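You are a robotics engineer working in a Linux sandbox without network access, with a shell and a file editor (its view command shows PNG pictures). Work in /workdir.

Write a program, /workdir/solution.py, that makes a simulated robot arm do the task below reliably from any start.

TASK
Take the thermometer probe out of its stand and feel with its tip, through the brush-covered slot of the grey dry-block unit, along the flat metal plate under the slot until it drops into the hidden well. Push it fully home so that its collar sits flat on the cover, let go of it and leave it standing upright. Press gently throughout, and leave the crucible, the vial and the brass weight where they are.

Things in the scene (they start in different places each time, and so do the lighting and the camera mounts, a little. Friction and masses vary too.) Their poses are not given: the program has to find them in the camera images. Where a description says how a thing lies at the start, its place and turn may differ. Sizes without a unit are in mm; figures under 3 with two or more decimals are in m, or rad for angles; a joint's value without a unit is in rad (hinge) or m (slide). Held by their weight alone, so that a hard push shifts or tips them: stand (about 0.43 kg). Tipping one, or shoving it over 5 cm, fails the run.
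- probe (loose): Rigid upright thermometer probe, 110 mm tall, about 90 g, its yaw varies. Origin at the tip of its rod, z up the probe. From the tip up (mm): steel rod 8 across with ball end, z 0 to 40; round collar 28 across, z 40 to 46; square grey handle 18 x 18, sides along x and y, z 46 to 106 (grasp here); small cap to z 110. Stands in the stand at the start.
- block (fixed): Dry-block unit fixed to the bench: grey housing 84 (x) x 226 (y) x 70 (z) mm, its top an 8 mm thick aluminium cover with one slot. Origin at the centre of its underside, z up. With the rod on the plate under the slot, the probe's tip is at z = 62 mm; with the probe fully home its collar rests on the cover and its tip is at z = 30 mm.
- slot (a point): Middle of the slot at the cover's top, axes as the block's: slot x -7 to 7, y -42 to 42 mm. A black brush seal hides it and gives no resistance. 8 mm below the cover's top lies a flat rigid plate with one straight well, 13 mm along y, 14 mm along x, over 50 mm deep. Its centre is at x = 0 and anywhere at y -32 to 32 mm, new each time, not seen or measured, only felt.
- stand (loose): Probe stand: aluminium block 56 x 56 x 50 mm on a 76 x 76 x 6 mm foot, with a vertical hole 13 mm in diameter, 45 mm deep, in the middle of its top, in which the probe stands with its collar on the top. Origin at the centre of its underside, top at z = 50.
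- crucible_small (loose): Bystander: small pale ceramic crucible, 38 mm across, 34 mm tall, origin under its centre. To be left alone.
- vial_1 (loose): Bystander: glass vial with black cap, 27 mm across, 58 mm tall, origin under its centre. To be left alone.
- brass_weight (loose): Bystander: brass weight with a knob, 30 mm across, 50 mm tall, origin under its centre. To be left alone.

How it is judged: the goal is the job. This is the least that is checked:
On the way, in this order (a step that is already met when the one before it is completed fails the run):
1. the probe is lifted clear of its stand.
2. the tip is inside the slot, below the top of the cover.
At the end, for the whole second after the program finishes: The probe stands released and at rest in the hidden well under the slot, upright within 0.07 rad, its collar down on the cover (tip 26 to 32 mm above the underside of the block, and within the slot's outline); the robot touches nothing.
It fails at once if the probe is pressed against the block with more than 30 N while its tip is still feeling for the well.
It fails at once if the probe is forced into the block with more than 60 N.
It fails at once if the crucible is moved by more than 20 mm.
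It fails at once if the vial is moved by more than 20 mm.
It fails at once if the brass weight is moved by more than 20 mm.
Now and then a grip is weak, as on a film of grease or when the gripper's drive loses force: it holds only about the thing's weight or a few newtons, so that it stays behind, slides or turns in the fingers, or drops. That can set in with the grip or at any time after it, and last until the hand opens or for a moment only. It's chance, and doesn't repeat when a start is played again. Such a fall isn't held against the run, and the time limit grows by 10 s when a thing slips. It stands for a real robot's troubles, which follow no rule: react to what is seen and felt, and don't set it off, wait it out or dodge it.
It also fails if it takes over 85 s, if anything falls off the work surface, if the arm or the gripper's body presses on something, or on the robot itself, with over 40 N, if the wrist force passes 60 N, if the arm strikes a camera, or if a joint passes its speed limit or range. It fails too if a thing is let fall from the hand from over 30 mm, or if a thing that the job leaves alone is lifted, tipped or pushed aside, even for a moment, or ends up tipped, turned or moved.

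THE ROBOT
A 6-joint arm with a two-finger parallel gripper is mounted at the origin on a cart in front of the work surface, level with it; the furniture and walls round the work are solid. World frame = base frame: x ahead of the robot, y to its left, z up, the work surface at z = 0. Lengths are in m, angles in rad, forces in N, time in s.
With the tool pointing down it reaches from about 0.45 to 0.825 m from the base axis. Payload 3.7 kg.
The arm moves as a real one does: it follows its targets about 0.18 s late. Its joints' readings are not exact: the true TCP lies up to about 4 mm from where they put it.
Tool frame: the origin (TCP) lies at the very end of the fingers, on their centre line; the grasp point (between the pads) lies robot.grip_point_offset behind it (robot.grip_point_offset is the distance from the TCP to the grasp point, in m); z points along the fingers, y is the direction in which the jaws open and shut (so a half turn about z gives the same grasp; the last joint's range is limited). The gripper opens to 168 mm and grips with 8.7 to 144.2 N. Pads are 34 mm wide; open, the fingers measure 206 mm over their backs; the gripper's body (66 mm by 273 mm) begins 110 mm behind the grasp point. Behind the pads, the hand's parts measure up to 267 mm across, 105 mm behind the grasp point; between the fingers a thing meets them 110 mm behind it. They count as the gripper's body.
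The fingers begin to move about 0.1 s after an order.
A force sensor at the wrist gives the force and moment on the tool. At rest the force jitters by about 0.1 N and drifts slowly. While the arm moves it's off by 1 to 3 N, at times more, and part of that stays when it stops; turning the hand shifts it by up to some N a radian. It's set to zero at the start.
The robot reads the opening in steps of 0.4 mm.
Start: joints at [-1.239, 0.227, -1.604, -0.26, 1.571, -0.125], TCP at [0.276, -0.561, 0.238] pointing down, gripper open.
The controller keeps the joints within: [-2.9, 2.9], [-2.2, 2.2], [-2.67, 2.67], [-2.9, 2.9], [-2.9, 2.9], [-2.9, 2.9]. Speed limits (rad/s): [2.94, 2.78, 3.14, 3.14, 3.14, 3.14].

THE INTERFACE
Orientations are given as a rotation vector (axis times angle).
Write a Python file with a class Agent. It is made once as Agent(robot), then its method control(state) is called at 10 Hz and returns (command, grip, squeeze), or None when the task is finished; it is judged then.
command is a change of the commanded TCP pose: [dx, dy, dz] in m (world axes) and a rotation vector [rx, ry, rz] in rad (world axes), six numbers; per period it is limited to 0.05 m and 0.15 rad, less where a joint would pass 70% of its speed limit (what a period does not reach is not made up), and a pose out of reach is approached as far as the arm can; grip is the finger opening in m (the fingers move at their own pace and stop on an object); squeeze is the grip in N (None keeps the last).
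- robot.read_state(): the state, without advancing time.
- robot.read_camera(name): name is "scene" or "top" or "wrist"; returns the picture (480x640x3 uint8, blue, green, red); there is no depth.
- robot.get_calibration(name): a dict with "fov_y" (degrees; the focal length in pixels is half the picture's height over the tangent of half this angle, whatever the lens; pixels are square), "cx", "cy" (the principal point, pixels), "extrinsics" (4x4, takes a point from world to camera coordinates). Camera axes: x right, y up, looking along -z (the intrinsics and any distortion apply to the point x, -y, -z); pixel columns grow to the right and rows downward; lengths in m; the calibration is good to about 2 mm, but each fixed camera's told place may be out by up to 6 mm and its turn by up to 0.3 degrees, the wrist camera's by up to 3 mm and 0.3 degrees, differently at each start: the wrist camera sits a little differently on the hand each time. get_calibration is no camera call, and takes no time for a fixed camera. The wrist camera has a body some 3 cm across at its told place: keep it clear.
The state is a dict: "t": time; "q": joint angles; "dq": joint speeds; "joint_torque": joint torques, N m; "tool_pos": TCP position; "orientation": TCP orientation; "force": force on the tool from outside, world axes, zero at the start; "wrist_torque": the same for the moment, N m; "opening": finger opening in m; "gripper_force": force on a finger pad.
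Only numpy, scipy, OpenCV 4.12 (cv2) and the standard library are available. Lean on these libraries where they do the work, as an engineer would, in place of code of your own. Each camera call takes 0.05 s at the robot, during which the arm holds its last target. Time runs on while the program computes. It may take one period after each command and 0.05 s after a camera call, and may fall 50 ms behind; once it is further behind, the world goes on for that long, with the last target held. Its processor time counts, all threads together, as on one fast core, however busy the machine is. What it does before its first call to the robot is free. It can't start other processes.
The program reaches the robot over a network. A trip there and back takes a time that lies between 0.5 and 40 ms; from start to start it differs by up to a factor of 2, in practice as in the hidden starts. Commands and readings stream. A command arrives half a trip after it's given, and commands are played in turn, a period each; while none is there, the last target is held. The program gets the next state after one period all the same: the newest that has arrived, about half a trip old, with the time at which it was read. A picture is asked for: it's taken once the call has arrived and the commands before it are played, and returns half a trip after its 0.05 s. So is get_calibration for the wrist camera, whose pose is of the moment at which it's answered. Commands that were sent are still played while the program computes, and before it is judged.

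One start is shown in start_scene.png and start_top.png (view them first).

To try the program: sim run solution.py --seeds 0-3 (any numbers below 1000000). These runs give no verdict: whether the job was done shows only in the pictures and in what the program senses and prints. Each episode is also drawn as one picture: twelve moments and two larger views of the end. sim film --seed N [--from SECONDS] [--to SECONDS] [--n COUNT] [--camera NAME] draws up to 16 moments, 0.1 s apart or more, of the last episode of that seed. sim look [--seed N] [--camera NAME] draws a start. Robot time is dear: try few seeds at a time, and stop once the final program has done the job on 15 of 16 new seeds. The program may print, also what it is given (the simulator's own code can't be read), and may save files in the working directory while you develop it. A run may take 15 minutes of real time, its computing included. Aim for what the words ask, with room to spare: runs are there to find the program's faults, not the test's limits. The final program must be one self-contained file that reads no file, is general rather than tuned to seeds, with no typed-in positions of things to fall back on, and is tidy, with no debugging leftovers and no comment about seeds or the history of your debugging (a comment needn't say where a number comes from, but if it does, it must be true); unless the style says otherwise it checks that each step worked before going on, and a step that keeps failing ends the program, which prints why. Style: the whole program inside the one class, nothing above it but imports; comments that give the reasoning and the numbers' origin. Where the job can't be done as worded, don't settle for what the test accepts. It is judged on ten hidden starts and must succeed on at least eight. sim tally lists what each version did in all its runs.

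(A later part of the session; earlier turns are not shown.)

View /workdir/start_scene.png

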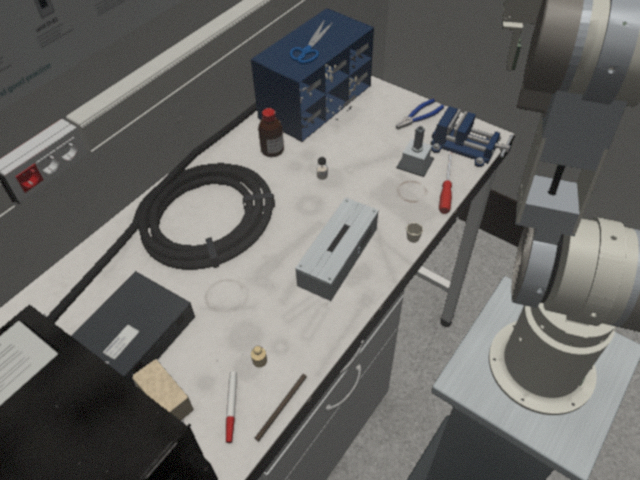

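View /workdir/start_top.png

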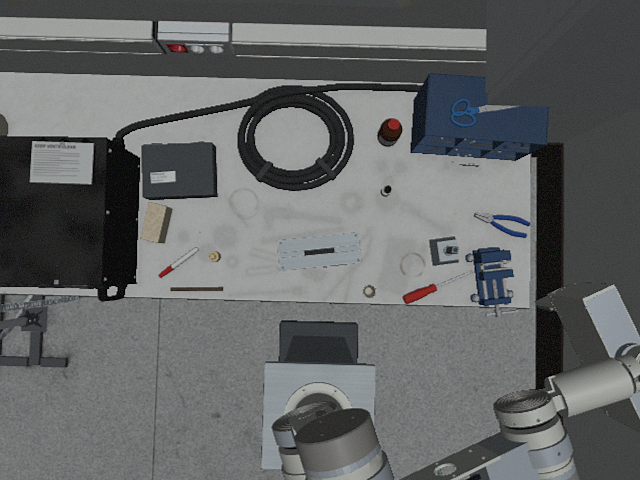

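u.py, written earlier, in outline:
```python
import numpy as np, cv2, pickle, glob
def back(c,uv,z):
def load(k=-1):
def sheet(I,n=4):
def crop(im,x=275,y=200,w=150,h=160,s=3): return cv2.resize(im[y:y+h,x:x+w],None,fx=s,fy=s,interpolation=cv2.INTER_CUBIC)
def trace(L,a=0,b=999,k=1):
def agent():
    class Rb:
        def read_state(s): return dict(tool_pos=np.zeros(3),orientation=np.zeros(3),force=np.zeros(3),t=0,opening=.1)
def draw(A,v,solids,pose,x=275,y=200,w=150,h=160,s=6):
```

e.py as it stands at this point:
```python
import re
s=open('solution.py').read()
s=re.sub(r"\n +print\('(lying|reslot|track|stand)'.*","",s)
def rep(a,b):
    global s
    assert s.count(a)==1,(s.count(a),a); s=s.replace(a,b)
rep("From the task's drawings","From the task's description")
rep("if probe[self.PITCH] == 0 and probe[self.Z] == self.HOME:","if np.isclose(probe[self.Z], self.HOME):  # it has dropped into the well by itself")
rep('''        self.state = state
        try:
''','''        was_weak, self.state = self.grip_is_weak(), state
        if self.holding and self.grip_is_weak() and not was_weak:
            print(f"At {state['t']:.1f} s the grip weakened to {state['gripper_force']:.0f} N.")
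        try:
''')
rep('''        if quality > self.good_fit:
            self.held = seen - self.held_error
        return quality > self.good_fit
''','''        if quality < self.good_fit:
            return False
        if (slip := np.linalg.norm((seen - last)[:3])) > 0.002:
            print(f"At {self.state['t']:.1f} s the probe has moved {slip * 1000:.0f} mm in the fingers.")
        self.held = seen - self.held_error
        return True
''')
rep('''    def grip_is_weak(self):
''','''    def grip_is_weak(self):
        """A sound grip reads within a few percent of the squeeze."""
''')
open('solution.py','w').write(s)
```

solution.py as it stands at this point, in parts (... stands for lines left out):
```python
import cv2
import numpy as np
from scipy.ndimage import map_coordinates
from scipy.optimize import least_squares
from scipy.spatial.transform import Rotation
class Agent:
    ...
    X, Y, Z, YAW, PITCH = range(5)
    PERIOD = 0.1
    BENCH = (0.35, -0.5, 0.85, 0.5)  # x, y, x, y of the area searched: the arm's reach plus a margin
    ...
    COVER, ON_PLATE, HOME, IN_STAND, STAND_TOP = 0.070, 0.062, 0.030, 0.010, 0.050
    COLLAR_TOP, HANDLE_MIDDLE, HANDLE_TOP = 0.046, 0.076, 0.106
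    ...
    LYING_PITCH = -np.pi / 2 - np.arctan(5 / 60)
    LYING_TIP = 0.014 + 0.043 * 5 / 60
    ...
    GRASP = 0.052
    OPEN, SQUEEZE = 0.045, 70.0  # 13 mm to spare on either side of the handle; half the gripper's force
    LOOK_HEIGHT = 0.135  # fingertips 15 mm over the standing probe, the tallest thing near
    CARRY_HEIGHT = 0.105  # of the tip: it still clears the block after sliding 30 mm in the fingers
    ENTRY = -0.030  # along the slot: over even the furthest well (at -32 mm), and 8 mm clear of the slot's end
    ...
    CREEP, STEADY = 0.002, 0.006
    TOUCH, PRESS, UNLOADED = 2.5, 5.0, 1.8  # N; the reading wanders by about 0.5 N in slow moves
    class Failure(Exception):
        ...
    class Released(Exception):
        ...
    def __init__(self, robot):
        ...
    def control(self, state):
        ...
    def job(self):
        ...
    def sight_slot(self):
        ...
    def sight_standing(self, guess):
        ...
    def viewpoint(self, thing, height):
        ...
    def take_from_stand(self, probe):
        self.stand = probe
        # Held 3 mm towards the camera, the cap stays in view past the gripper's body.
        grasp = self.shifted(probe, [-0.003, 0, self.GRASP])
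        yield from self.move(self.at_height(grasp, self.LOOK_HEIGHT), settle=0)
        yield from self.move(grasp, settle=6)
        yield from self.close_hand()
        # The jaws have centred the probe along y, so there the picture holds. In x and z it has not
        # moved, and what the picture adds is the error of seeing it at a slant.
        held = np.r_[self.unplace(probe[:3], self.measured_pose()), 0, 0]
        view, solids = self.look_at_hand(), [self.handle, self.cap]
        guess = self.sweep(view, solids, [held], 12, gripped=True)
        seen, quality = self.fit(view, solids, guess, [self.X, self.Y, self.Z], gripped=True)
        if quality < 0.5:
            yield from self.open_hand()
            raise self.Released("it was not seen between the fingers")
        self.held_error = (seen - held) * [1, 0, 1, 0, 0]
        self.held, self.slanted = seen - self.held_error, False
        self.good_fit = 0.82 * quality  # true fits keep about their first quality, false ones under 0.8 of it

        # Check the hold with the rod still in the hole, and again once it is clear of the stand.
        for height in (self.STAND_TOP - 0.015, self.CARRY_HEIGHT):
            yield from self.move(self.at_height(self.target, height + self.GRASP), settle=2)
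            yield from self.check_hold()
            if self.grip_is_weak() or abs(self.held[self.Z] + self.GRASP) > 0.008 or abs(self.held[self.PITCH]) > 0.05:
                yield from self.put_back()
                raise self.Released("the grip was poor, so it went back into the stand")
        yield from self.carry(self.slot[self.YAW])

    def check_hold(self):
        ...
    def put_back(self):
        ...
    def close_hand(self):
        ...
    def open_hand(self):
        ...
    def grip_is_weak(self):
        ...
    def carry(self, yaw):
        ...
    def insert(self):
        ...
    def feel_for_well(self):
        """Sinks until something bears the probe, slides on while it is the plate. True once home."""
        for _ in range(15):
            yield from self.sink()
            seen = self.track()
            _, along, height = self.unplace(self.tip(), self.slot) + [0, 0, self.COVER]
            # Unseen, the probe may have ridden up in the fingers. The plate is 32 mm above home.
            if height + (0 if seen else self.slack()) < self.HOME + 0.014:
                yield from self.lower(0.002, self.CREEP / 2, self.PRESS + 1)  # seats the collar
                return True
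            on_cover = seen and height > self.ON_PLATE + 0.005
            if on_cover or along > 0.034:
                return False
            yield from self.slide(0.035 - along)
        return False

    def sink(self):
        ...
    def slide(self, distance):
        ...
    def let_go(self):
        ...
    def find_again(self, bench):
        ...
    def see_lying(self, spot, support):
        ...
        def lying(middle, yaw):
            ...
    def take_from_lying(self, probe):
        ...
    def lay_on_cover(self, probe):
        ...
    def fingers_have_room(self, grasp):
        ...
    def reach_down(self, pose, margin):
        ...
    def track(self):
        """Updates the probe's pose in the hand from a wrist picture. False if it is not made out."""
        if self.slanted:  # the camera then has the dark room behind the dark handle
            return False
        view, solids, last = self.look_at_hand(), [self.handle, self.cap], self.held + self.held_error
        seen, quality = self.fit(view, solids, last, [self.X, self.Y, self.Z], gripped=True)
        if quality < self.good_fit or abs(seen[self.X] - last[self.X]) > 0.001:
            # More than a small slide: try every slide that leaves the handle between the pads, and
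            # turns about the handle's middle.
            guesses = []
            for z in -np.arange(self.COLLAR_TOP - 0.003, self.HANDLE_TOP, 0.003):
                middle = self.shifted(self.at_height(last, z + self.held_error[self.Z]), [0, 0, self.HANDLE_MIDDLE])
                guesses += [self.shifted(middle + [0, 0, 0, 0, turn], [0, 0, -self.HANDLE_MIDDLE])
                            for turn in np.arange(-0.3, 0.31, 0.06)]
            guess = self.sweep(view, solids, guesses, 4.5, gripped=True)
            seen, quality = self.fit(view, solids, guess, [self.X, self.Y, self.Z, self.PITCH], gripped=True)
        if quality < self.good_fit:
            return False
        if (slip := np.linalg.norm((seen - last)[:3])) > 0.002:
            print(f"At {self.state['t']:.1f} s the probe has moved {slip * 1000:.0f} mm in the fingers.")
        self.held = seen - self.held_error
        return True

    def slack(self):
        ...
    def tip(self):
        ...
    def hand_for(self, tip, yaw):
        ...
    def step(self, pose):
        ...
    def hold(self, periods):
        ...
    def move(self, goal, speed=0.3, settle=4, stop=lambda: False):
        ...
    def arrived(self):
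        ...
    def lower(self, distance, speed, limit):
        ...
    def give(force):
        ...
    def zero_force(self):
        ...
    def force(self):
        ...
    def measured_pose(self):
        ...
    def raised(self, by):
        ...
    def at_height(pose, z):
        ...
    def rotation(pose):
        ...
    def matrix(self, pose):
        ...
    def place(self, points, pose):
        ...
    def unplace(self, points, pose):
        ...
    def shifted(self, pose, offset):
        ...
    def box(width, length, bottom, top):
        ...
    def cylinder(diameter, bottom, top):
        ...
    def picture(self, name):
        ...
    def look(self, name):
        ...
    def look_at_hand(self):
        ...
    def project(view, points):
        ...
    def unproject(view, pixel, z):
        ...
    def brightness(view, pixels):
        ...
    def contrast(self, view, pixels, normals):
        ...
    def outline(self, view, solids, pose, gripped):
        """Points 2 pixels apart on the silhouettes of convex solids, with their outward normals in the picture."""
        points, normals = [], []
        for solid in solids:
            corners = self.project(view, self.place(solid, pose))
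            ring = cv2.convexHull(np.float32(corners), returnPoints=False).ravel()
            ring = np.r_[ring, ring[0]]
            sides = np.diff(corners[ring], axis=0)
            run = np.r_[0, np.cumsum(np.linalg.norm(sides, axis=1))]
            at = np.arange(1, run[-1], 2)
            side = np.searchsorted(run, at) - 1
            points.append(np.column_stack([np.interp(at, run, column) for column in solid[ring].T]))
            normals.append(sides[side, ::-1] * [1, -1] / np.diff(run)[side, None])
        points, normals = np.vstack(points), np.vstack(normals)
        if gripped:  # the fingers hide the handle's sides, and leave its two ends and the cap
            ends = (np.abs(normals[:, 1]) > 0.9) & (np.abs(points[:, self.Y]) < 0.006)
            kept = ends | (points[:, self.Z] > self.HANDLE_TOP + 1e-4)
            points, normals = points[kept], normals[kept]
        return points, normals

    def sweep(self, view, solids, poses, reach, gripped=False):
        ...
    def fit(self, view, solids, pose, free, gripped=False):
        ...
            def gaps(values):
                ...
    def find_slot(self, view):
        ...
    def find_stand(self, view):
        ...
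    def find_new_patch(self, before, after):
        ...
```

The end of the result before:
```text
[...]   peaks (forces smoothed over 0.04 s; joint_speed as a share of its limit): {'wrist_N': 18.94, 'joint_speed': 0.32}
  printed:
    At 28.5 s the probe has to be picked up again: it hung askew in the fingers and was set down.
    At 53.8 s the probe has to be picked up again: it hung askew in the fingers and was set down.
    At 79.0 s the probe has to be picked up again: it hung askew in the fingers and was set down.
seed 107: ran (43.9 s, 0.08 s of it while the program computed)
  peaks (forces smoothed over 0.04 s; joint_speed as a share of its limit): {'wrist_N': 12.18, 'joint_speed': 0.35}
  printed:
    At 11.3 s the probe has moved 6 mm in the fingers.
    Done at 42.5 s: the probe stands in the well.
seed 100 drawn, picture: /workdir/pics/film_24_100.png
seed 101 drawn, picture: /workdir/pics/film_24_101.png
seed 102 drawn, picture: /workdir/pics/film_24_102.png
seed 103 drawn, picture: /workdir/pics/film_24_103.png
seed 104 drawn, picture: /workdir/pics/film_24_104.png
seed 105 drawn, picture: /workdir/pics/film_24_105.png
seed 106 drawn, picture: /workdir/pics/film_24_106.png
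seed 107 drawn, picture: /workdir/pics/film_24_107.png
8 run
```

```bash
cd /workdir; cat > x.py <<'E'
B2=Agent
class Agent(B2):
    def lower(s,*a):
        raise s.Failure('test end'); yield
E
./mk.sh x.py; sim run dev.py --seeds 106; cat > t4.py <<'E'
from u import *
V,L=load(); A=agent(); S=[A.handle,A.cap]; I=[]
H=[v for v in V if v['name']=='hand']; last=H[1]['held']+H[1]['err']; print(H[1]['held'],H[1]['err'])
for v in H:
    p,q=A.fit(v,S,last,[0,1,2],gripped=True); print(v['state']['t'],p,q)
    im=draw(A,v,[],p,300,245,100,100,6); pts,n=A.outline(v,S,p,True); uv=A.project(v,A.place(pts,p))
    for a,c in zip(uv,A.contrast(v,uv,n)): cv2.circle(im,tuple(np.int32((a-[300,245]+.5)*6)),2,(0,255,0) if c>.08 else (0,0,255),-1)
    I.append(im)
sheet(I,3)
E
python3 t4.py
```

View /workdir/m.png

```text
seed 106: ran (13.3 s, 0.34 s of it while the program computed)
  peaks (forces smoothed over 0.04 s; joint_speed as a share of its limit): {'wrist_N': 2.35, 'joint_speed': 0.32}
  printed:
    Stopped at 11.9 s: test end.
    /workdir/d/r_17992236102.pk
seed 106 drawn, picture: /workdir/pics/film_25_106.png
1 run
[ 0.0028 -0.001  -0.0526  0.      0.    ] [-0.0021 -0.     -0.0043  0.      0.    ]
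9.1167 [ 0.0007 -0.001  -0.057   0.      0.    ] 0.9791666666666666
9.8833 [ 0.0006 -0.001  -0.0571  0.      0.    ] 0.9583333333333334
10.95 [ 0.0004 -0.0011 -0.0578  0.      0.    ] 0.6808510638297872
11.3583 [ 0.0004 -0.0011 -0.0578  0.      0.    ] 0.6595744680851063
11.6667 [ 0.0003 -0.0011 -0.0581  0.      0.    ] 0.6739130434782609
```

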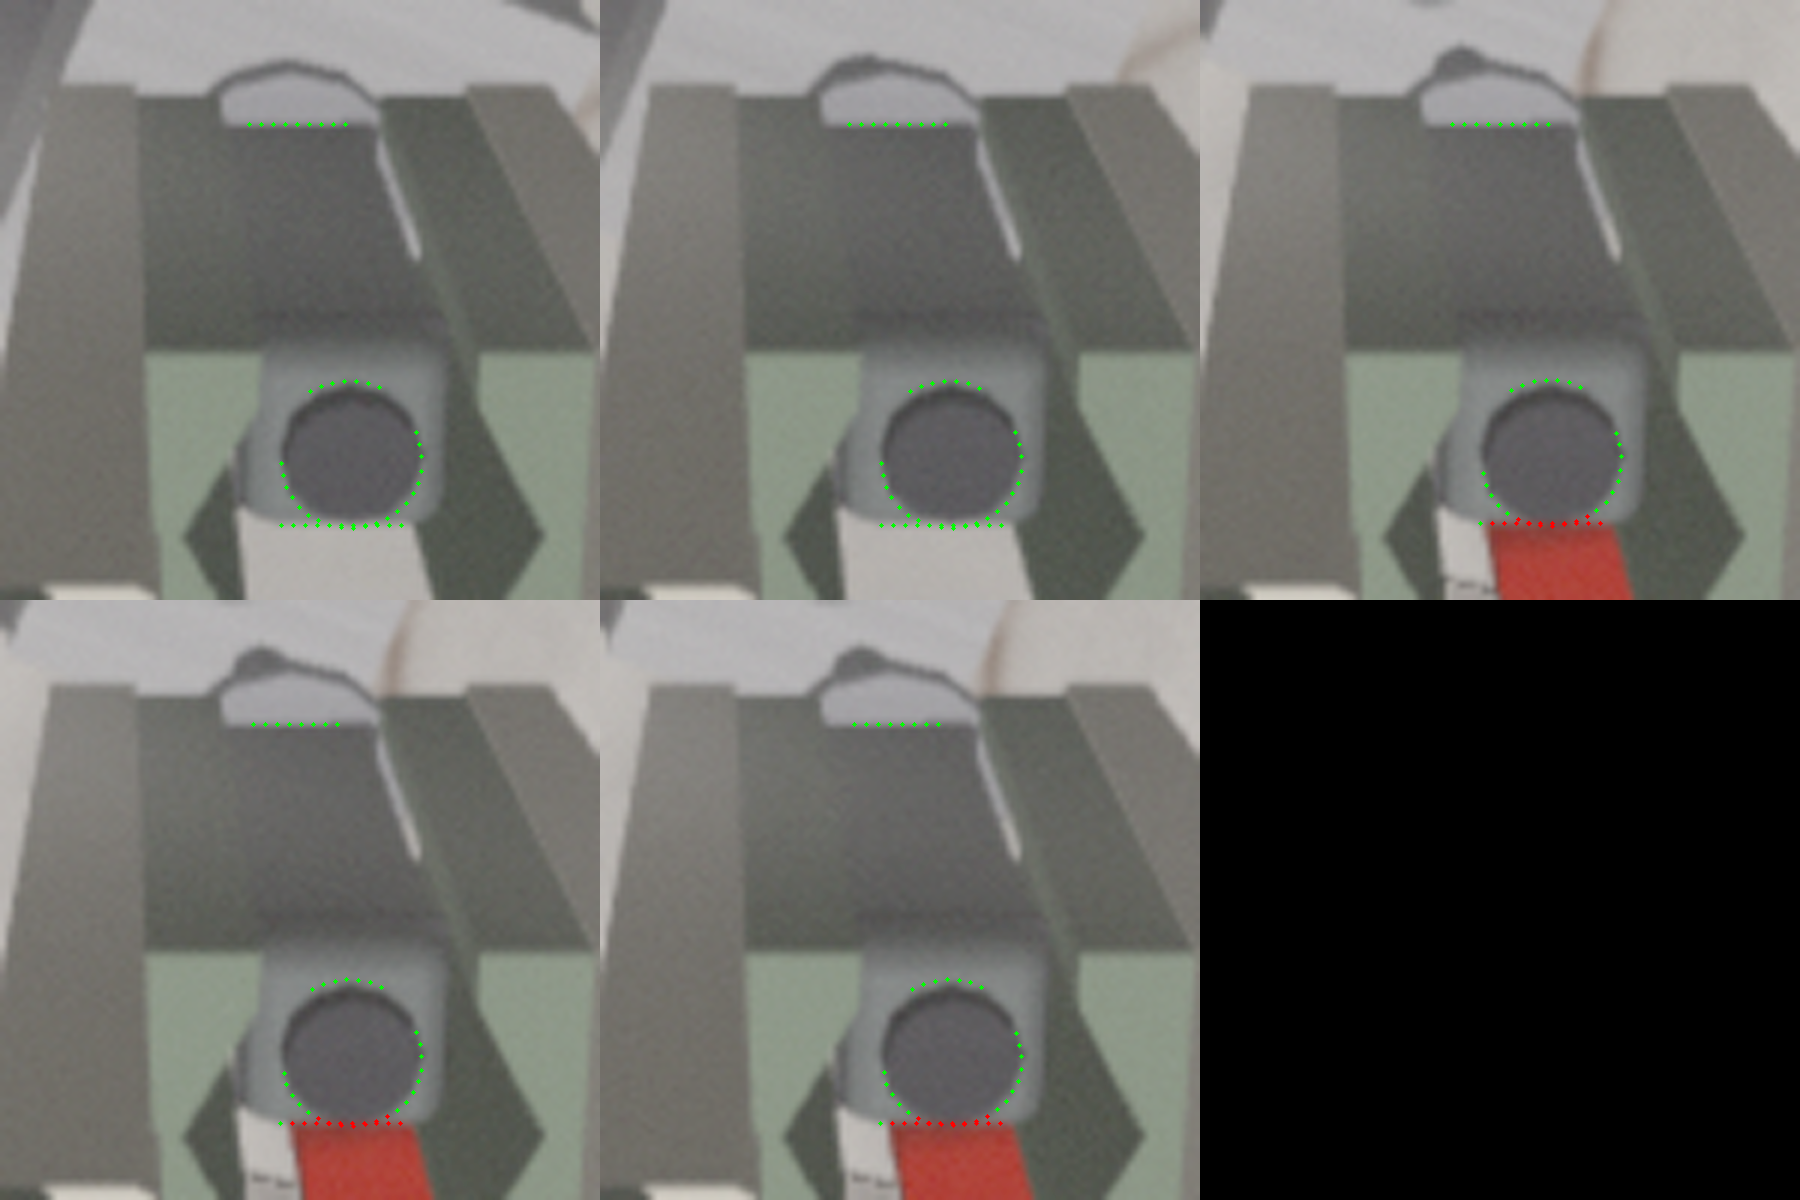

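```bash
cd /workdir; cat > e.py <<'E'
s=open('solution.py').read()
a=s.index("        if gripped:  #"); b=s.index("            points, normals = points[kept]")
s=s[:a]+'''        if gripped:
            # The fingers hide the handle's sides, and anything may lie behind its far edge (lower in the
            # picture). That leaves its foot against the collar, and the cap against the handle's top.
            foot = (normals[:, 1] < -0.9) & (np.abs(points[:, self.Y]) < 0.006)
            kept = foot | (np.linalg.norm(points[:, :2], axis=1) < 0.0061) & (normals[:, 1] < 0.75)
'''+s[b:]
open('solution.py','w').write(s)
E
python3 e.py; cat > t5.py <<'E'
from u import *
import glob
A=agent(); S=[A.handle,A.cap]
for f in sorted(glob.glob('d/r_179922[23]????.pk')):
    V,L=load(f[-8:-3]); print(f); A.slanted=False; ref=False
    for i,v in enumerate(V):
        if v['name']!='hand':
            ref=True; continue
        if 'held' not in v: v['held']=np.zeros(5)
        if v['held'][4]<-.5: continue
        A.state=v['state']; A.look_at_hand=lambda:v
        if ref:
            held=np.array([.003 if f>'d/r_17992233000' else 0,0,-.0526,0,0]); seen,q=A.fit(v,S,A.sweep(v,S,[held],12,True),[0,1,2],True)
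            A.held_error=(seen-held)*[1,0,1,0,0]; A.held=seen-A.held_error; A.good_fit=.82*q; ref=False; print('  ref',seen,round(q,2)); continue
        qs=[]; fit=type(A).fit
        def ff(*a,**k):
            r=fit(A,*a,**k); qs.append(round(float(r[1]),2)); return r
        A.fit=ff; ok=A.track(); del A.fit
        print('    ',round(v['state']['t'],1),ok,A.held,qs)
    v=V[-2]
    if v['name']=='wrist' and 'let_go' in L[-1]['where']:
        home=np.r_[v['target'][:2],.03,v['target'][3],0]
        print('  final',A.fit(v,[A.handle],A.sweep(v,S,[home],12),[0,1,3])[1])
E
python3 t5.py
```

```text
d/r_17992229499.pk
  ref [-0.001  -0.0006 -0.0546  0.      0.    ] 0.95
     9.7 True [ 0.0001 -0.0006 -0.0524  0.      0.    ] [0.92]
     10.7 True [-0.0001 -0.0006 -0.0528  0.      0.    ] [0.97]
     12.4 True [ 0.0001 -0.0006 -0.0524  0.      0.    ] [0.97]
     13.8 True [ 0.     -0.0006 -0.0525  0.      0.    ] [0.95]
     29.0 True [-0.0002 -0.0007 -0.0532  0.      0.    ] [0.95]
  final 0.9696969696969697
d/r_17992229537.pk
  ref [-0.0026 -0.0008 -0.0588  0.      0.    ] 0.95
     10.0 True [ 0.     -0.0007 -0.0526  0.      0.    ] [0.95]
     11.0 True [ 0.0002 -0.0007 -0.0522  0.      0.    ] [0.95]
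     12.7 True [ 0.0005 -0.0006 -0.0515  0.      0.    ] [0.89]
     14.1 True [ 0.0003 -0.0007 -0.0521  0.      0.    ] [0.95]
     21.5 True [-0.0003 -0.0008 -0.0533  0.      0.    ] [0.95]
     35.5 True [-0.0003 -0.0008 -0.0534  0.      0.    ] [0.95]
  final 0.9242424242424242
d/r_17992229554.pk
  ref [-0.0012 -0.0015 -0.0539  0.      0.    ] 0.95
     10.0 True [-0.0002 -0.0016 -0.053   0.      0.    ] [0.95]
     11.0 True [ 0.0001 -0.0015 -0.0523  0.      0.    ] [0.95]
     12.6 True [ 0.0002 -0.0014 -0.0522  0.      0.    ] [0.92]
     14.0 True [-0.0001 -0.0015 -0.0527  0.      0.    ] [0.95]
     21.4 True [-0.     -0.0015 -0.0527  0.      0.    ] [0.95]
     39.6 True [-0.     -0.0015 -0.0527  0.      0.    ] [0.97]
  final 0.9696969696969697
d/r_17992229558.pk
  ref [-0.0025 -0.0014 -0.0582  0.      0.    ] 0.97
     10.4 True [ 0.     -0.0014 -0.0525  0.      0.    ] [0.92]
     11.5 True [ 0.0001 -0.0014 -0.0523  0.      0.    ] [0.92]
     13.5 True [-0.     -0.0014 -0.0526  0.      0.    ] [0.95]
     14.8 True [ 0.     -0.0014 -0.0526  0.      0.    ] [0.95]
     22.2 True [-0.0003 -0.0015 -0.0533  0.      0.    ] [0.97]
     37.8 True [-0.0005 -0.0015 -0.0537  0.      0.    ] [0.97]
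  final 0.9545454545454546
d/r_17992231491.pk
  ref [-0.001  -0.0015 -0.0538  0.      0.    ] 0.92
     9.9 True [-0.0002 -0.0015 -0.0531  0.      0.    ] [0.97]
     10.9 True [-0.     -0.0014 -0.0526  0.      0.    ] [0.95]
  final 0.8571428571428571
d/r_17992232426.pk
  ref [-0.002  -0.0005 -0.0574  0.      0.    ] 0.89
At 10.0 s the probe has moved 31 mm in the fingers.
     10.0 True [ 0.0098 -0.001  -0.0815  0.     -0.1285] [0.02, 0.97]
  ref [-0.0017 -0.0004 -0.0567  0.      0.    ] 0.89
At 17.3 s the probe has moved 5 mm in the fingers.
     17.3 True [ 0.0008 -0.001  -0.058   0.     -0.037 ] [0.8, 0.97]
  ref [-0.0024 -0.0007 -0.0585  0.      0.    ] 0.95
     24.8 True [ 0.0001 -0.0007 -0.0522  0.      0.    ] [0.95]
     25.8 True [-0.0001 -0.0007 -0.0528  0.      0.    ] [0.95]
     27.5 True [-0.0002 -0.0008 -0.053   0.      0.    ] [0.95]
     28.9 True [ 0.     -0.0007 -0.0525  0.      0.    ] [0.95]
     36.5 True [-0.0001 -0.0007 -0.053   0.      0.    ] [0.95]
At 40.7 s the probe has moved 31 mm in the fingers.
     40.7 True [ 0.0273 -0.0005 -0.0384  0.     -0.2982] [0.05, 0.84]
At 55.5 s the probe has moved 14 mm in the fingers.
     55.5 True [ 0.0158 -0.0011 -0.0457  0.     -0.1338] [0.24, 0.95]
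  final 0.9365079365079365
d/r_17992233097.pk
  ref [ 0.0024 -0.0006 -0.054   0.      0.    ] 0.89
     9.7 True [ 0.003  -0.0006 -0.0525  0.      0.    ] [0.89]
     10.7 True [ 0.003  -0.0006 -0.0525  0.      0.    ] [0.87]
  ref [ 0.0025 -0.0005 -0.0535  0.      0.    ] 0.89
At 21.4 s the probe has moved 29 mm in the fingers.
     21.4 True [ 0.0126 -0.0014 -0.0801  0.     -0.1362] [0.03, 0.97]
     22.5 True [ 0.0132 -0.0012 -0.0789  0.     -0.1362] [0.94]
     23.8 True [ 0.0131 -0.0012 -0.079   0.     -0.1362] [0.88]
     25.3 True [ 0.0128 -0.0013 -0.0796  0.     -0.1362] [0.97]
     26.6 True [ 0.0125 -0.0014 -0.0803  0.     -0.1362] [0.74]
     42.8 True [ 0.0127 -0.0013 -0.0798  0.     -0.1362] [0.97]
  final 0.9682539682539683
d/r_17992233558.pk
  ref [ 0.0023 -0.0006 -0.054   0.      0.    ] 0.89
     9.7 True [ 0.003  -0.0006 -0.0526  0.      0.    ] [0.89]
     10.7 True [ 0.0032 -0.0005 -0.0522  0.      0.    ] [0.87]
d/r_17992233781.pk
  ref [ 0.0011  0.0014 -0.0558  0.      0.    ] 0.97
     10.4 True [ 0.003   0.0015 -0.0526  0.      0.    ] [0.97]
     11.5 True [ 0.0031  0.0015 -0.0524  0.      0.    ] [0.95]
     13.2 False [ 0.0031  0.0015 -0.0524  0.      0.    ] [0.08, 0.64]
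     14.1 False [ 0.0031  0.0015 -0.0524  0.      0.    ] [0.07, 0.61]
At 15.6 s the probe has moved 47 mm in the fingers.
     15.6 True [ 0.0131  0.0034 -0.0985  0.     -0.0656] [0.07, 0.81]
At 26.8 s the probe has moved 4 mm in the fingers.
     26.8 True [ 0.0168  0.0033 -0.0991  0.     -0.1029] [0.74, 0.81]
At 29.6 s the probe has moved 8 mm in the fingers.
     29.6 True [ 0.0085  0.0021 -0.0991  0.     -0.0254] [0.65, 0.88]
At 31.9 s the probe has moved 2 mm in the fingers.
     31.9 True [ 0.0065  0.0023 -0.0978  0.     -0.0021] [0.8, 0.85]
     33.3 True [ 0.0064  0.0024 -0.0979  0.     -0.0021] [0.85]
     35.5 False [ 0.0064  0.0024 -0.0979  0.     -0.0021] [0.59, 0.75]
     46.8 False [ 0.0064  0.0024 -0.0979  0.     -0.0021] [0.61, 0.43]
d/r_17992234690.pk
  ref [ 0.0026 -0.0005 -0.0533  0.      0.    ] 0.87
     9.6 True [ 0.003  -0.0005 -0.0527  0.      0.    ] [0.89]
     10.6 True [ 0.0029 -0.0005 -0.0527  0.      0.    ] [0.87]
  final 0.8888888888888888
d/r_17992234775.pk
  ref [ 0.0011  0.0014 -0.056   0.      0.    ] 0.95
     10.5 True [ 0.0031  0.0015 -0.0523  0.      0.    ] [0.92]
     11.5 True [ 0.0032  0.0015 -0.0522  0.      0.    ] [0.95]
     13.2 False [ 0.0032  0.0015 -0.0522  0.      0.    ] [0.07, 0.66]
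     13.4 False [ 0.0032  0.0015 -0.0522  0.      0.    ] [0.07, 0.66]
     13.8 False [ 0.0032  0.0015 -0.0522  0.      0.    ] [0.07, 0.66]
  final 0.873015873015873
d/r_17992236102.pk
  ref [ 0.0013 -0.0009 -0.0554  0.      0.    ] 0.95
     9.9 True [ 0.0031 -0.0009 -0.0524  0.      0.    ] [0.9]
     10.9 True [ 0.0026 -0.001  -0.0535  0.      0.    ] [0.95]
     11.4 True [ 0.0028 -0.001  -0.0531  0.      0.    ] [0.95]
     11.7 True [ 0.0027 -0.001  -0.0534  0.      0.    ] [0.97]
```

```bash
cd /workdir; cat > e.py <<'E'
s=open('solution.py').read()
a=s.index("        seen, quality = self.fit(view, solids, last, [self.X, self.Y, self.Z], gripped=True)"); b=s.index("        if (slip :=")
s=s[:a]+'''        # From the camera's side a turn and a slide look much alike, so the simplest account that fits is
        # taken: where it was, then a slide along its axis, then a slide and a turn about the handle's middle.
        every_slide = -np.arange(0.040, self.HANDLE_TOP, 0.003) - self.held[self.Z]
        for slides, turns, reach in (([0], [0], 1.5), (every_slide, [0], 4.5), (every_slide, np.linspace(-0.3, 0.3, 11), 4.5)):
            middles = [self.shifted(last, [0, 0, self.HANDLE_MIDDLE + slide]) for slide in slides]
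            guesses = [self.shifted(middle + [0, 0, 0, 0, turn], [0, 0, -self.HANDLE_MIDDLE])
                       for middle in middles for turn in turns]
            guess = self.sweep(view, solids, guesses, reach, gripped=True)
            guess[self.Y] = last[self.Y]  # fixed by the jaws
            turned = len(turns) > 1
            seen, quality = self.fit(view, solids, guess, [self.X, self.Z] + [self.PITCH] * turned, gripped=True)
            if quality > self.good_fit and (turned or abs(seen[self.X] - last[self.X]) < 0.003):
                break
        else:
            return False
'''+s[b:]
open('solution.py','w').write(s)
E
python3 e.py; python3 t5.py
```

```text
d/r_17992229499.pk
  ref [-0.001  -0.0006 -0.0546  0.      0.    ] 0.95
     9.7 True [-0.     -0.0006 -0.0526  0.      0.    ] [0.92]
     10.7 True [-0.     -0.0006 -0.0526  0.      0.    ] [0.95]
     12.4 True [-0.     -0.0006 -0.0526  0.      0.    ] [0.97]
     13.8 True [-0.     -0.0006 -0.0526  0.      0.    ] [0.97]
     29.0 True [ 0.0001 -0.0006 -0.0525  0.      0.    ] [0.95]
  final 0.9696969696969697
d/r_17992229537.pk
  ref [-0.0026 -0.0008 -0.0588  0.      0.    ] 0.95
     10.0 True [ 0.     -0.0008 -0.0526  0.      0.    ] [0.95]
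     11.0 True [ 0.     -0.0008 -0.0526  0.      0.    ] [0.95]
     12.7 True [ 0.     -0.0008 -0.0526  0.      0.    ] [0.95]
     14.1 True [ 0.     -0.0008 -0.0526  0.      0.    ] [0.95]
     21.5 True [-0.     -0.0008 -0.0527  0.      0.    ] [0.97]
     35.5 True [-0.0001 -0.0008 -0.0528  0.      0.    ] [0.95]
  final 0.9242424242424242
d/r_17992229554.pk
  ref [-0.0012 -0.0015 -0.0539  0.      0.    ] 0.95
     10.0 True [-0.     -0.0015 -0.0526  0.      0.    ] [0.92]
     11.0 True [ 0.     -0.0015 -0.0526  0.      0.    ] [0.92]
     12.6 True [-0.     -0.0015 -0.0526  0.      0.    ] [0.95]
     14.0 True [-0.     -0.0015 -0.0526  0.      0.    ] [0.92]
     21.4 True [ 0.     -0.0015 -0.0526  0.      0.    ] [0.95]
     39.6 True [ 0.0001 -0.0015 -0.0526  0.      0.    ] [0.97]
  final 0.9696969696969697
d/r_17992229558.pk
  ref [-0.0025 -0.0014 -0.0582  0.      0.    ] 0.97
     10.4 True [ 0.     -0.0014 -0.0525  0.      0.    ] [0.95]
     11.5 True [ 0.     -0.0014 -0.0526  0.      0.    ] [0.95]
     13.5 True [-0.     -0.0014 -0.0526  0.      0.    ] [0.95]
     14.8 True [-0.     -0.0014 -0.0526  0.      0.    ] [0.95]
     22.2 True [-0.0002 -0.0014 -0.053   0.      0.    ] [0.92]
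     37.8 True [-0.0001 -0.0014 -0.0529  0.      0.    ] [0.92]
  final 0.9545454545454546
d/r_17992231491.pk
  ref [-0.001  -0.0015 -0.0538  0.      0.    ] 0.92
     9.9 True [-0.0001 -0.0015 -0.0529  0.      0.    ] [0.95]
     10.9 True [-0.0001 -0.0015 -0.0529  0.      0.    ] [0.95]
  final 0.8571428571428571
d/r_17992232426.pk
  ref [-0.002  -0.0005 -0.0574  0.      0.    ] 0.89
At 10.0 s the probe has moved 25 mm in the fingers.
     10.0 True [-0.002  -0.0005 -0.0773  0.      0.    ] [0.03, 0.92]
  ref [-0.0017 -0.0004 -0.0567  0.      0.    ] 0.89
     17.3 True [ 0.0018 -0.0004 -0.0534  0.     -0.0254] [0.68, 0.66, 0.86]
  ref [-0.0024 -0.0007 -0.0585  0.      0.    ] 0.95
     24.8 True [-0.     -0.0007 -0.0526  0.      0.    ] [0.95]
     25.8 True [-0.0001 -0.0007 -0.0528  0.      0.    ] [0.95]
     27.5 True [-0.0001 -0.0007 -0.0527  0.      0.    ] [0.95]
     28.9 True [-0.     -0.0007 -0.0526  0.      0.    ] [0.95]
     36.5 True [-0.0001 -0.0007 -0.0529  0.      0.    ] [0.95]
At 40.7 s the probe has moved 30 mm in the fingers.
     40.7 True [ 0.0271 -0.0007 -0.0398  0.     -0.3052] [0.32, 0.54, 0.82]
At 55.5 s the probe has moved 24 mm in the fingers.
     55.5 True [ 0.003  -0.0007 -0.0437  0.     -0.0027] [0.26, 0.74, 0.92]
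  final 0.9365079365079365
d/r_17992233097.pk
  ref [ 0.0024 -0.0006 -0.054   0.      0.    ] 0.89
     9.7 True [ 0.003  -0.0006 -0.0527  0.      0.    ] [0.89]
     10.7 True [ 0.003  -0.0006 -0.0526  0.      0.    ] [0.87]
  ref [ 0.0025 -0.0005 -0.0535  0.      0.    ] 0.89
At 21.4 s the probe has moved 21 mm in the fingers.
     21.4 True [ 0.0012 -0.0005 -0.0735  0.      0.    ] [0.3, 0.89]
     22.5 True [ 0.0012 -0.0005 -0.0734  0.      0.    ] [0.86]
     23.8 True [ 0.0012 -0.0005 -0.0734  0.      0.    ] [0.92]
     25.3 True [ 0.0013 -0.0005 -0.0731  0.      0.    ] [0.84]
     26.6 True [ 0.0013 -0.0005 -0.0732  0.      0.    ] [0.84]
     42.8 True [ 0.0013 -0.0005 -0.0731  0.      0.    ] [0.86]
  final 0.9682539682539683
d/r_17992233558.pk
  ref [ 0.0023 -0.0006 -0.054   0.      0.    ] 0.89
     9.7 True [ 0.0029 -0.0006 -0.0528  0.      0.    ] [0.89]
     10.7 True [ 0.003  -0.0006 -0.0526  0.      0.    ] [0.89]
d/r_17992233781.pk
  ref [ 0.0011  0.0014 -0.0558  0.      0.    ] 0.97
     10.4 True [ 0.003   0.0014 -0.0527  0.      0.    ] [0.97]
     11.5 True [ 0.003   0.0014 -0.0527  0.      0.    ] [0.97]
     13.2 False [ 0.003   0.0014 -0.0527  0.      0.    ] [0.08, 0.45, 0.48]
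     14.1 False [ 0.003   0.0014 -0.0527  0.      0.    ] [0.07, 0.48, 0.55]
     15.6 False [ 0.003   0.0014 -0.0527  0.      0.    ] [0.1, 0.47, 0.79]
     26.8 False [ 0.003   0.0014 -0.0527  0.      0.    ] [0.11, 0.53, 0.59]
At 29.6 s the probe has moved 53 mm in the fingers.
     29.6 True [ 0.0073  0.0014 -0.1051  0.     -0.0362] [0.0, 0.5, 0.87]
At 31.9 s the probe has moved 4 mm in the fingers.
     31.9 True [ 0.0059  0.0014 -0.1084  0.     -0.0362] [0.84]
     33.3 True [ 0.0054  0.0014 -0.1098  0.     -0.0362] [0.8]
     35.5 False [ 0.0054  0.0014 -0.1098  0.     -0.0362] [0.56, 0.22, 0.72]
     46.8 False [ 0.0054  0.0014 -0.1098  0.     -0.0362] [0.58, 0.16, 0.74]
d/r_17992234690.pk
  ref [ 0.0026 -0.0005 -0.0533  0.      0.    ] 0.87
     9.6 True [ 0.003  -0.0005 -0.0526  0.      0.    ] [0.89]
     10.6 True [ 0.003  -0.0005 -0.0526  0.      0.    ] [0.87]
  final 0.8888888888888888
d/r_17992234775.pk
  ref [ 0.0011  0.0014 -0.056   0.      0.    ] 0.95
     10.5 True [ 0.003   0.0014 -0.0525  0.      0.    ] [0.92]
     11.5 True [ 0.0029  0.0014 -0.0527  0.      0.    ] [0.95]
     13.2 False [ 0.0029  0.0014 -0.0527  0.      0.    ] [0.07, 0.47, 0.54]
     13.4 False [ 0.0029  0.0014 -0.0527  0.      0.    ] [0.07, 0.47, 0.52]
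     13.8 False [ 0.0029  0.0014 -0.0527  0.      0.    ] [0.08, 0.43, 0.59]
  final 0.873015873015873
d/r_17992236102.pk
  ref [ 0.0013 -0.0009 -0.0554  0.      0.    ] 0.95
     9.9 True [ 0.0029 -0.0009 -0.0528  0.      0.    ] [0.9]
     10.9 True [ 0.0028 -0.0009 -0.053   0.      0.    ] [0.95]
     11.4 True [ 0.0029 -0.0009 -0.0529  0.      0.    ] [0.87]
     11.7 True [ 0.003  -0.0009 -0.0527  0.      0.    ] [0.95]
```

```bash
cd /workdir; cat > e.py <<'E'
s=open('solution.py').read()
def rep(a,b):
    global s
    assert s.count(a)==1,(s.count(a),a); s=s.replace(a,b)
rep("        for _ in range(15):\n","        for touch in range(15):\n")
rep("            on_cover = seen and height > self.ON_PLATE + 0.005\n","            on_cover = touch == 0 and seen and height > self.ON_PLATE + 0.005  # the cover is 8 mm higher\n")
rep("# true fits keep about their first quality, false ones under 0.8 of it","# true fits stay within about a tenth of this first one")
rep('''        for slides, turns, reach in (([0], [0], 1.5), (every_slide, [0], 4.5), (every_slide, np.linspace(-0.3, 0.3, 11), 4.5)):
''','''        every_turn = np.linspace(-0.3, 0.3, 11)
        for slides, turns, reach in (([0], [0], 1.5), (every_slide, [0], 4.5), (every_slide, every_turn, 4.5)):
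''')
open('solution.py','w').write(s)
E
python3 e.py; sim run solution.py --seeds 200-207 | grep -v drawn
```

```text
seed 200: ran (43.47 s, 0.15 s of it while the program computed)
  peaks (forces smoothed over 0.04 s; joint_speed as a share of its limit): {'wrist_N': 8.92, 'joint_speed': 0.35}
  printed:
    Done at 42.1 s: the probe stands in the well.
seed 201: ran (43.95 s, 0.08 s of it while the program computed)
  peaks (forces smoothed over 0.04 s; joint_speed as a share of its limit): {'wrist_N': 8.83, 'joint_speed': 0.35}
  printed:
    Done at 42.6 s: the probe stands in the well.
seed 202: ran (39.76 s, 0.08 s of it while the program computed)
  peaks (forces smoothed over 0.04 s; joint_speed as a share of its limit): {'wrist_N': 9.39, 'joint_speed': 0.37}
  printed:
    Done at 38.4 s: the probe stands in the well.
seed 203: ran (45.94 s, 0.14 s of it while the program computed)
  peaks (forces smoothed over 0.04 s; joint_speed as a share of its limit): {'wrist_N': 6.62, 'joint_speed': 0.34}
  printed:
    Done at 44.6 s: the probe stands in the well.
seed 204: ran (37.47 s, 0.14 s of it while the program computed)
  peaks (forces smoothed over 0.04 s; joint_speed as a share of its limit): {'wrist_N': 6.49, 'joint_speed': 0.33}
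  printed:
    Done at 36.1 s: the probe stands in the well.
seed 205: ran (40.52 s, 0.14 s of it while the program computed)
  peaks (forces smoothed over 0.04 s; joint_speed as a share of its limit): {'wrist_N': 9.01, 'joint_speed': 0.29}
  printed:
    Done at 39.1 s: the probe stands in the well.
seed 206: ran (45.72 s, 0.14 s of it while the program computed)
  peaks (forces smoothed over 0.04 s; joint_speed as a share of its limit): {'wrist_N': 10.31, 'joint_speed': 0.36}
  printed:
    Done at 44.3 s: the probe stands in the well.
seed 207: ran (44.61 s, 0.14 s of it while the program computed)
  peaks (forces smoothed over 0.04 s; joint_speed as a share of its limit): {'wrist_N': 8.91, 'joint_speed': 0.33}
  printed:
    Done at 43.2 s: the probe stands in the well.
8 run
```

```bash
cd /workdir; sim run solution.py --seeds 208-215 | grep -v drawn; python3 -c "
import cv2,glob,numpy as np
I=[]
for s in range(200,216):
    im=cv2.imread(sorted(glob.glob(f'pics/film_*_{s}.png'))[-1])
    I.append(cv2.putText(np.hstack([cv2.resize(im[675:1125,0:600][60:330,120:520],(333,225)),im[450:675,900:1200]]),str(s),(5,20),0,.7,(0,0,255),2))
I+=[I[0]*0]*2
cv2.imwrite('m.png',np.vstack([np.hstack(I[k:k+3]) for k in range(0,18,3)]))"
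```

View /workdir/m.png

```text
seed 208: ran (65.99 s, 0.23 s of it while the program computed)
  peaks (forces smoothed over 0.04 s; joint_speed as a share of its limit): {'wrist_N': 7.89, 'joint_speed': 0.35}
  printed:
    At 10.9 s the grip weakened to 15 N.
    At 15.3 s the probe has to be picked up again: the grip was poor, so it went back into the stand.
    At 22.2 s the probe has moved 25 mm in the fingers.
    At 23.2 s the probe has to be picked up again: the grip was poor, so it went back into the stand.
    Done at 64.6 s: the probe stands in the well.
seed 209: ran (41.3 s, 0.14 s of it while the program computed)
  peaks (forces smoothed over 0.04 s; joint_speed as a share of its limit): {'wrist_N': 3.06, 'joint_speed': 0.38}
  printed:
    At 11.8 s the grip weakened to 29 N.
    Done at 39.9 s: the probe stands in the well.
seed 210: ran (37.6 s, 0.14 s of it while the program computed)
  peaks (forces smoothed over 0.04 s; joint_speed as a share of its limit): {'wrist_N': 7.1, 'joint_speed': 0.34}
  printed:
    Done at 36.2 s: the probe stands in the well.
seed 211: ran (39.44 s, 0.2 s of it while the program computed)
  peaks (forces smoothed over 0.04 s; joint_speed as a share of its limit): {'wrist_N': 7.49, 'joint_speed': 0.32}
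  printed:
    Done at 38.1 s: the probe stands in the well.
seed 212: ran (37.22 s, 0.13 s of it while the program computed)
  peaks (forces smoothed over 0.04 s; joint_speed as a share of its limit): {'wrist_N': 8.44, 'joint_speed': 0.3}
  printed:
    Done at 35.8 s: the probe stands in the well.
seed 213: ran (40.28 s, 0.14 s of it while the program computed)
  peaks (forces smoothed over 0.04 s; joint_speed as a share of its limit): {'wrist_N': 8.94, 'joint_speed': 0.34}
  printed:
    Done at 38.9 s: the probe stands in the well.
seed 214: ran (40.5 s, 0.14 s of it while the program computed)
  peaks (forces smoothed over 0.04 s; joint_speed as a share of its limit): {'wrist_N': 8.66, 'joint_speed': 0.3}
  printed:
    Done at 39.1 s: the probe stands in the well.
seed 215: ran (41.66 s, 0.14 s of it while the program computed)
  peaks (forces smoothed over 0.04 s; joint_speed as a share of its limit): {'wrist_N': 8.41, 'joint_speed': 0.32}
  printed:
    Done at 40.3 s: the probe stands in the well.
8 run
```

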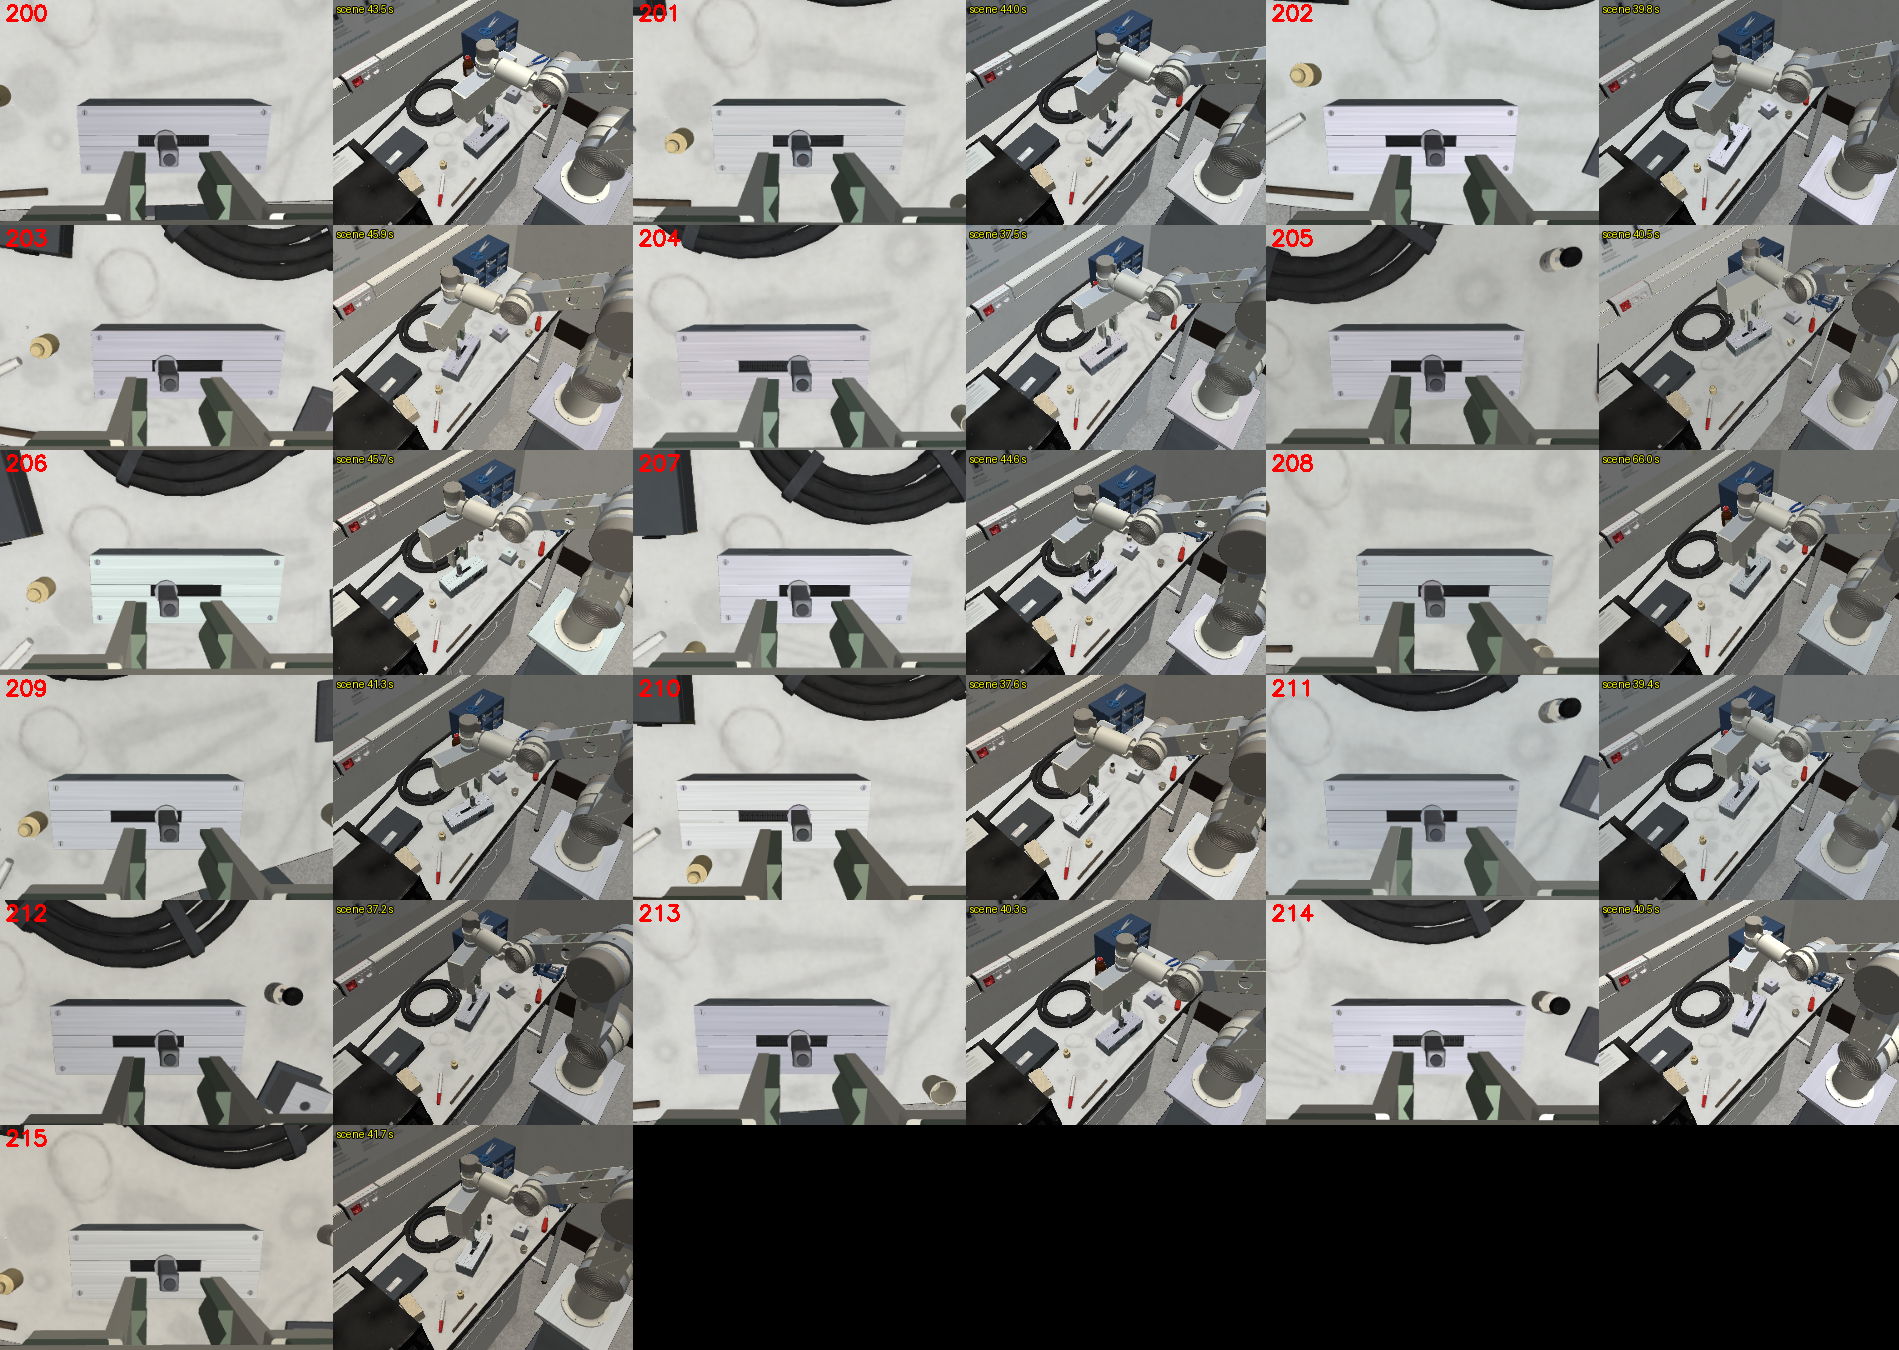

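```bash
cd /workdir; sim tally | tail -40; grep -n "print(\|seed\|open(\|pickle" solution.py; awk 'length>125' solution.py; wc -l solution.py; rm -f e.py edit1.py t?.py x.py p0.py p1.py v.py all.py drop.py
```

```text
versions 1-2: 2 runs
version 3, dev.py: 1 runs, on seeds 2; peak wrist force 3 N, highest fall 890 mm, largest shift of a thing to be left alone 0 mm
version 4, dev.py: 1 runs, on seeds 2; peak wrist force 10 N, highest fall 0 mm, largest shift of a thing to be left alone 0 mm
version 5, dev.py: 4 runs, on seeds 3-6; peak wrist force 11 N, highest fall 0 mm, largest shift of a thing to be left alone 0 mm
version 6, dev.py: 1 runs, on seeds 5; peak wrist force 9 N, highest fall 77 mm, largest shift of a thing to be left alone 0 mm
version 7, dev.py: 1 runs, on seeds 6; peak wrist force 9 N, highest fall 50 mm, largest shift of a thing to be left alone 0 mm
version 8, dev.py: 1 runs, on seeds 4; peak wrist force 12 N, highest fall 2 mm, largest shift of a thing to be left alone 0 mm
version 9, dev.py: 1 runs, on seeds 3; peak wrist force 7 N, highest fall 0 mm, largest shift of a thing to be left alone 0 mm
version 10, dev.py: 2 runs, on seeds 1,3; peak wrist force 16 N, highest fall 26 mm, largest shift of a thing to be left alone 0 mm
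version 11, dev.py: 2 runs, on seeds 1,3; peak wrist force 12 N, highest fall 35 mm, largest shift of a thing to be left alone 0 mm
version 12, solution.py: 8 runs, on seeds 100-107; peak wrist force 19 N, highest fall 0 mm, largest shift of a thing to be left alone 0 mm
version 13, dev.py: 1 runs, on seeds 106; peak wrist force 2 N, highest fall 0 mm, largest shift of a thing to be left alone 0 mm
version 14, solution.py as it stands: 16 runs, on seeds 200-215; peak wrist force 10 N, highest fall 2 mm, largest shift of a thing to be left alone 0 mm
74:            print(f"At {state['t']:.1f} s the grip weakened to {state['gripper_force']:.0f} N.")
80:            print(f"Stopped at {state['t']:.1f} s: {why}.")
82:            print(f"Done at {state['t']:.1f} s: the probe stands in the well.")
106:                print(f"At {self.state['t']:.1f} s the probe has to be picked up again: {why}.")
448:            print(f"At {self.state['t']:.1f} s the probe has moved {slip * 1000:.0f} mm in the fingers.")
715 solution.py
```

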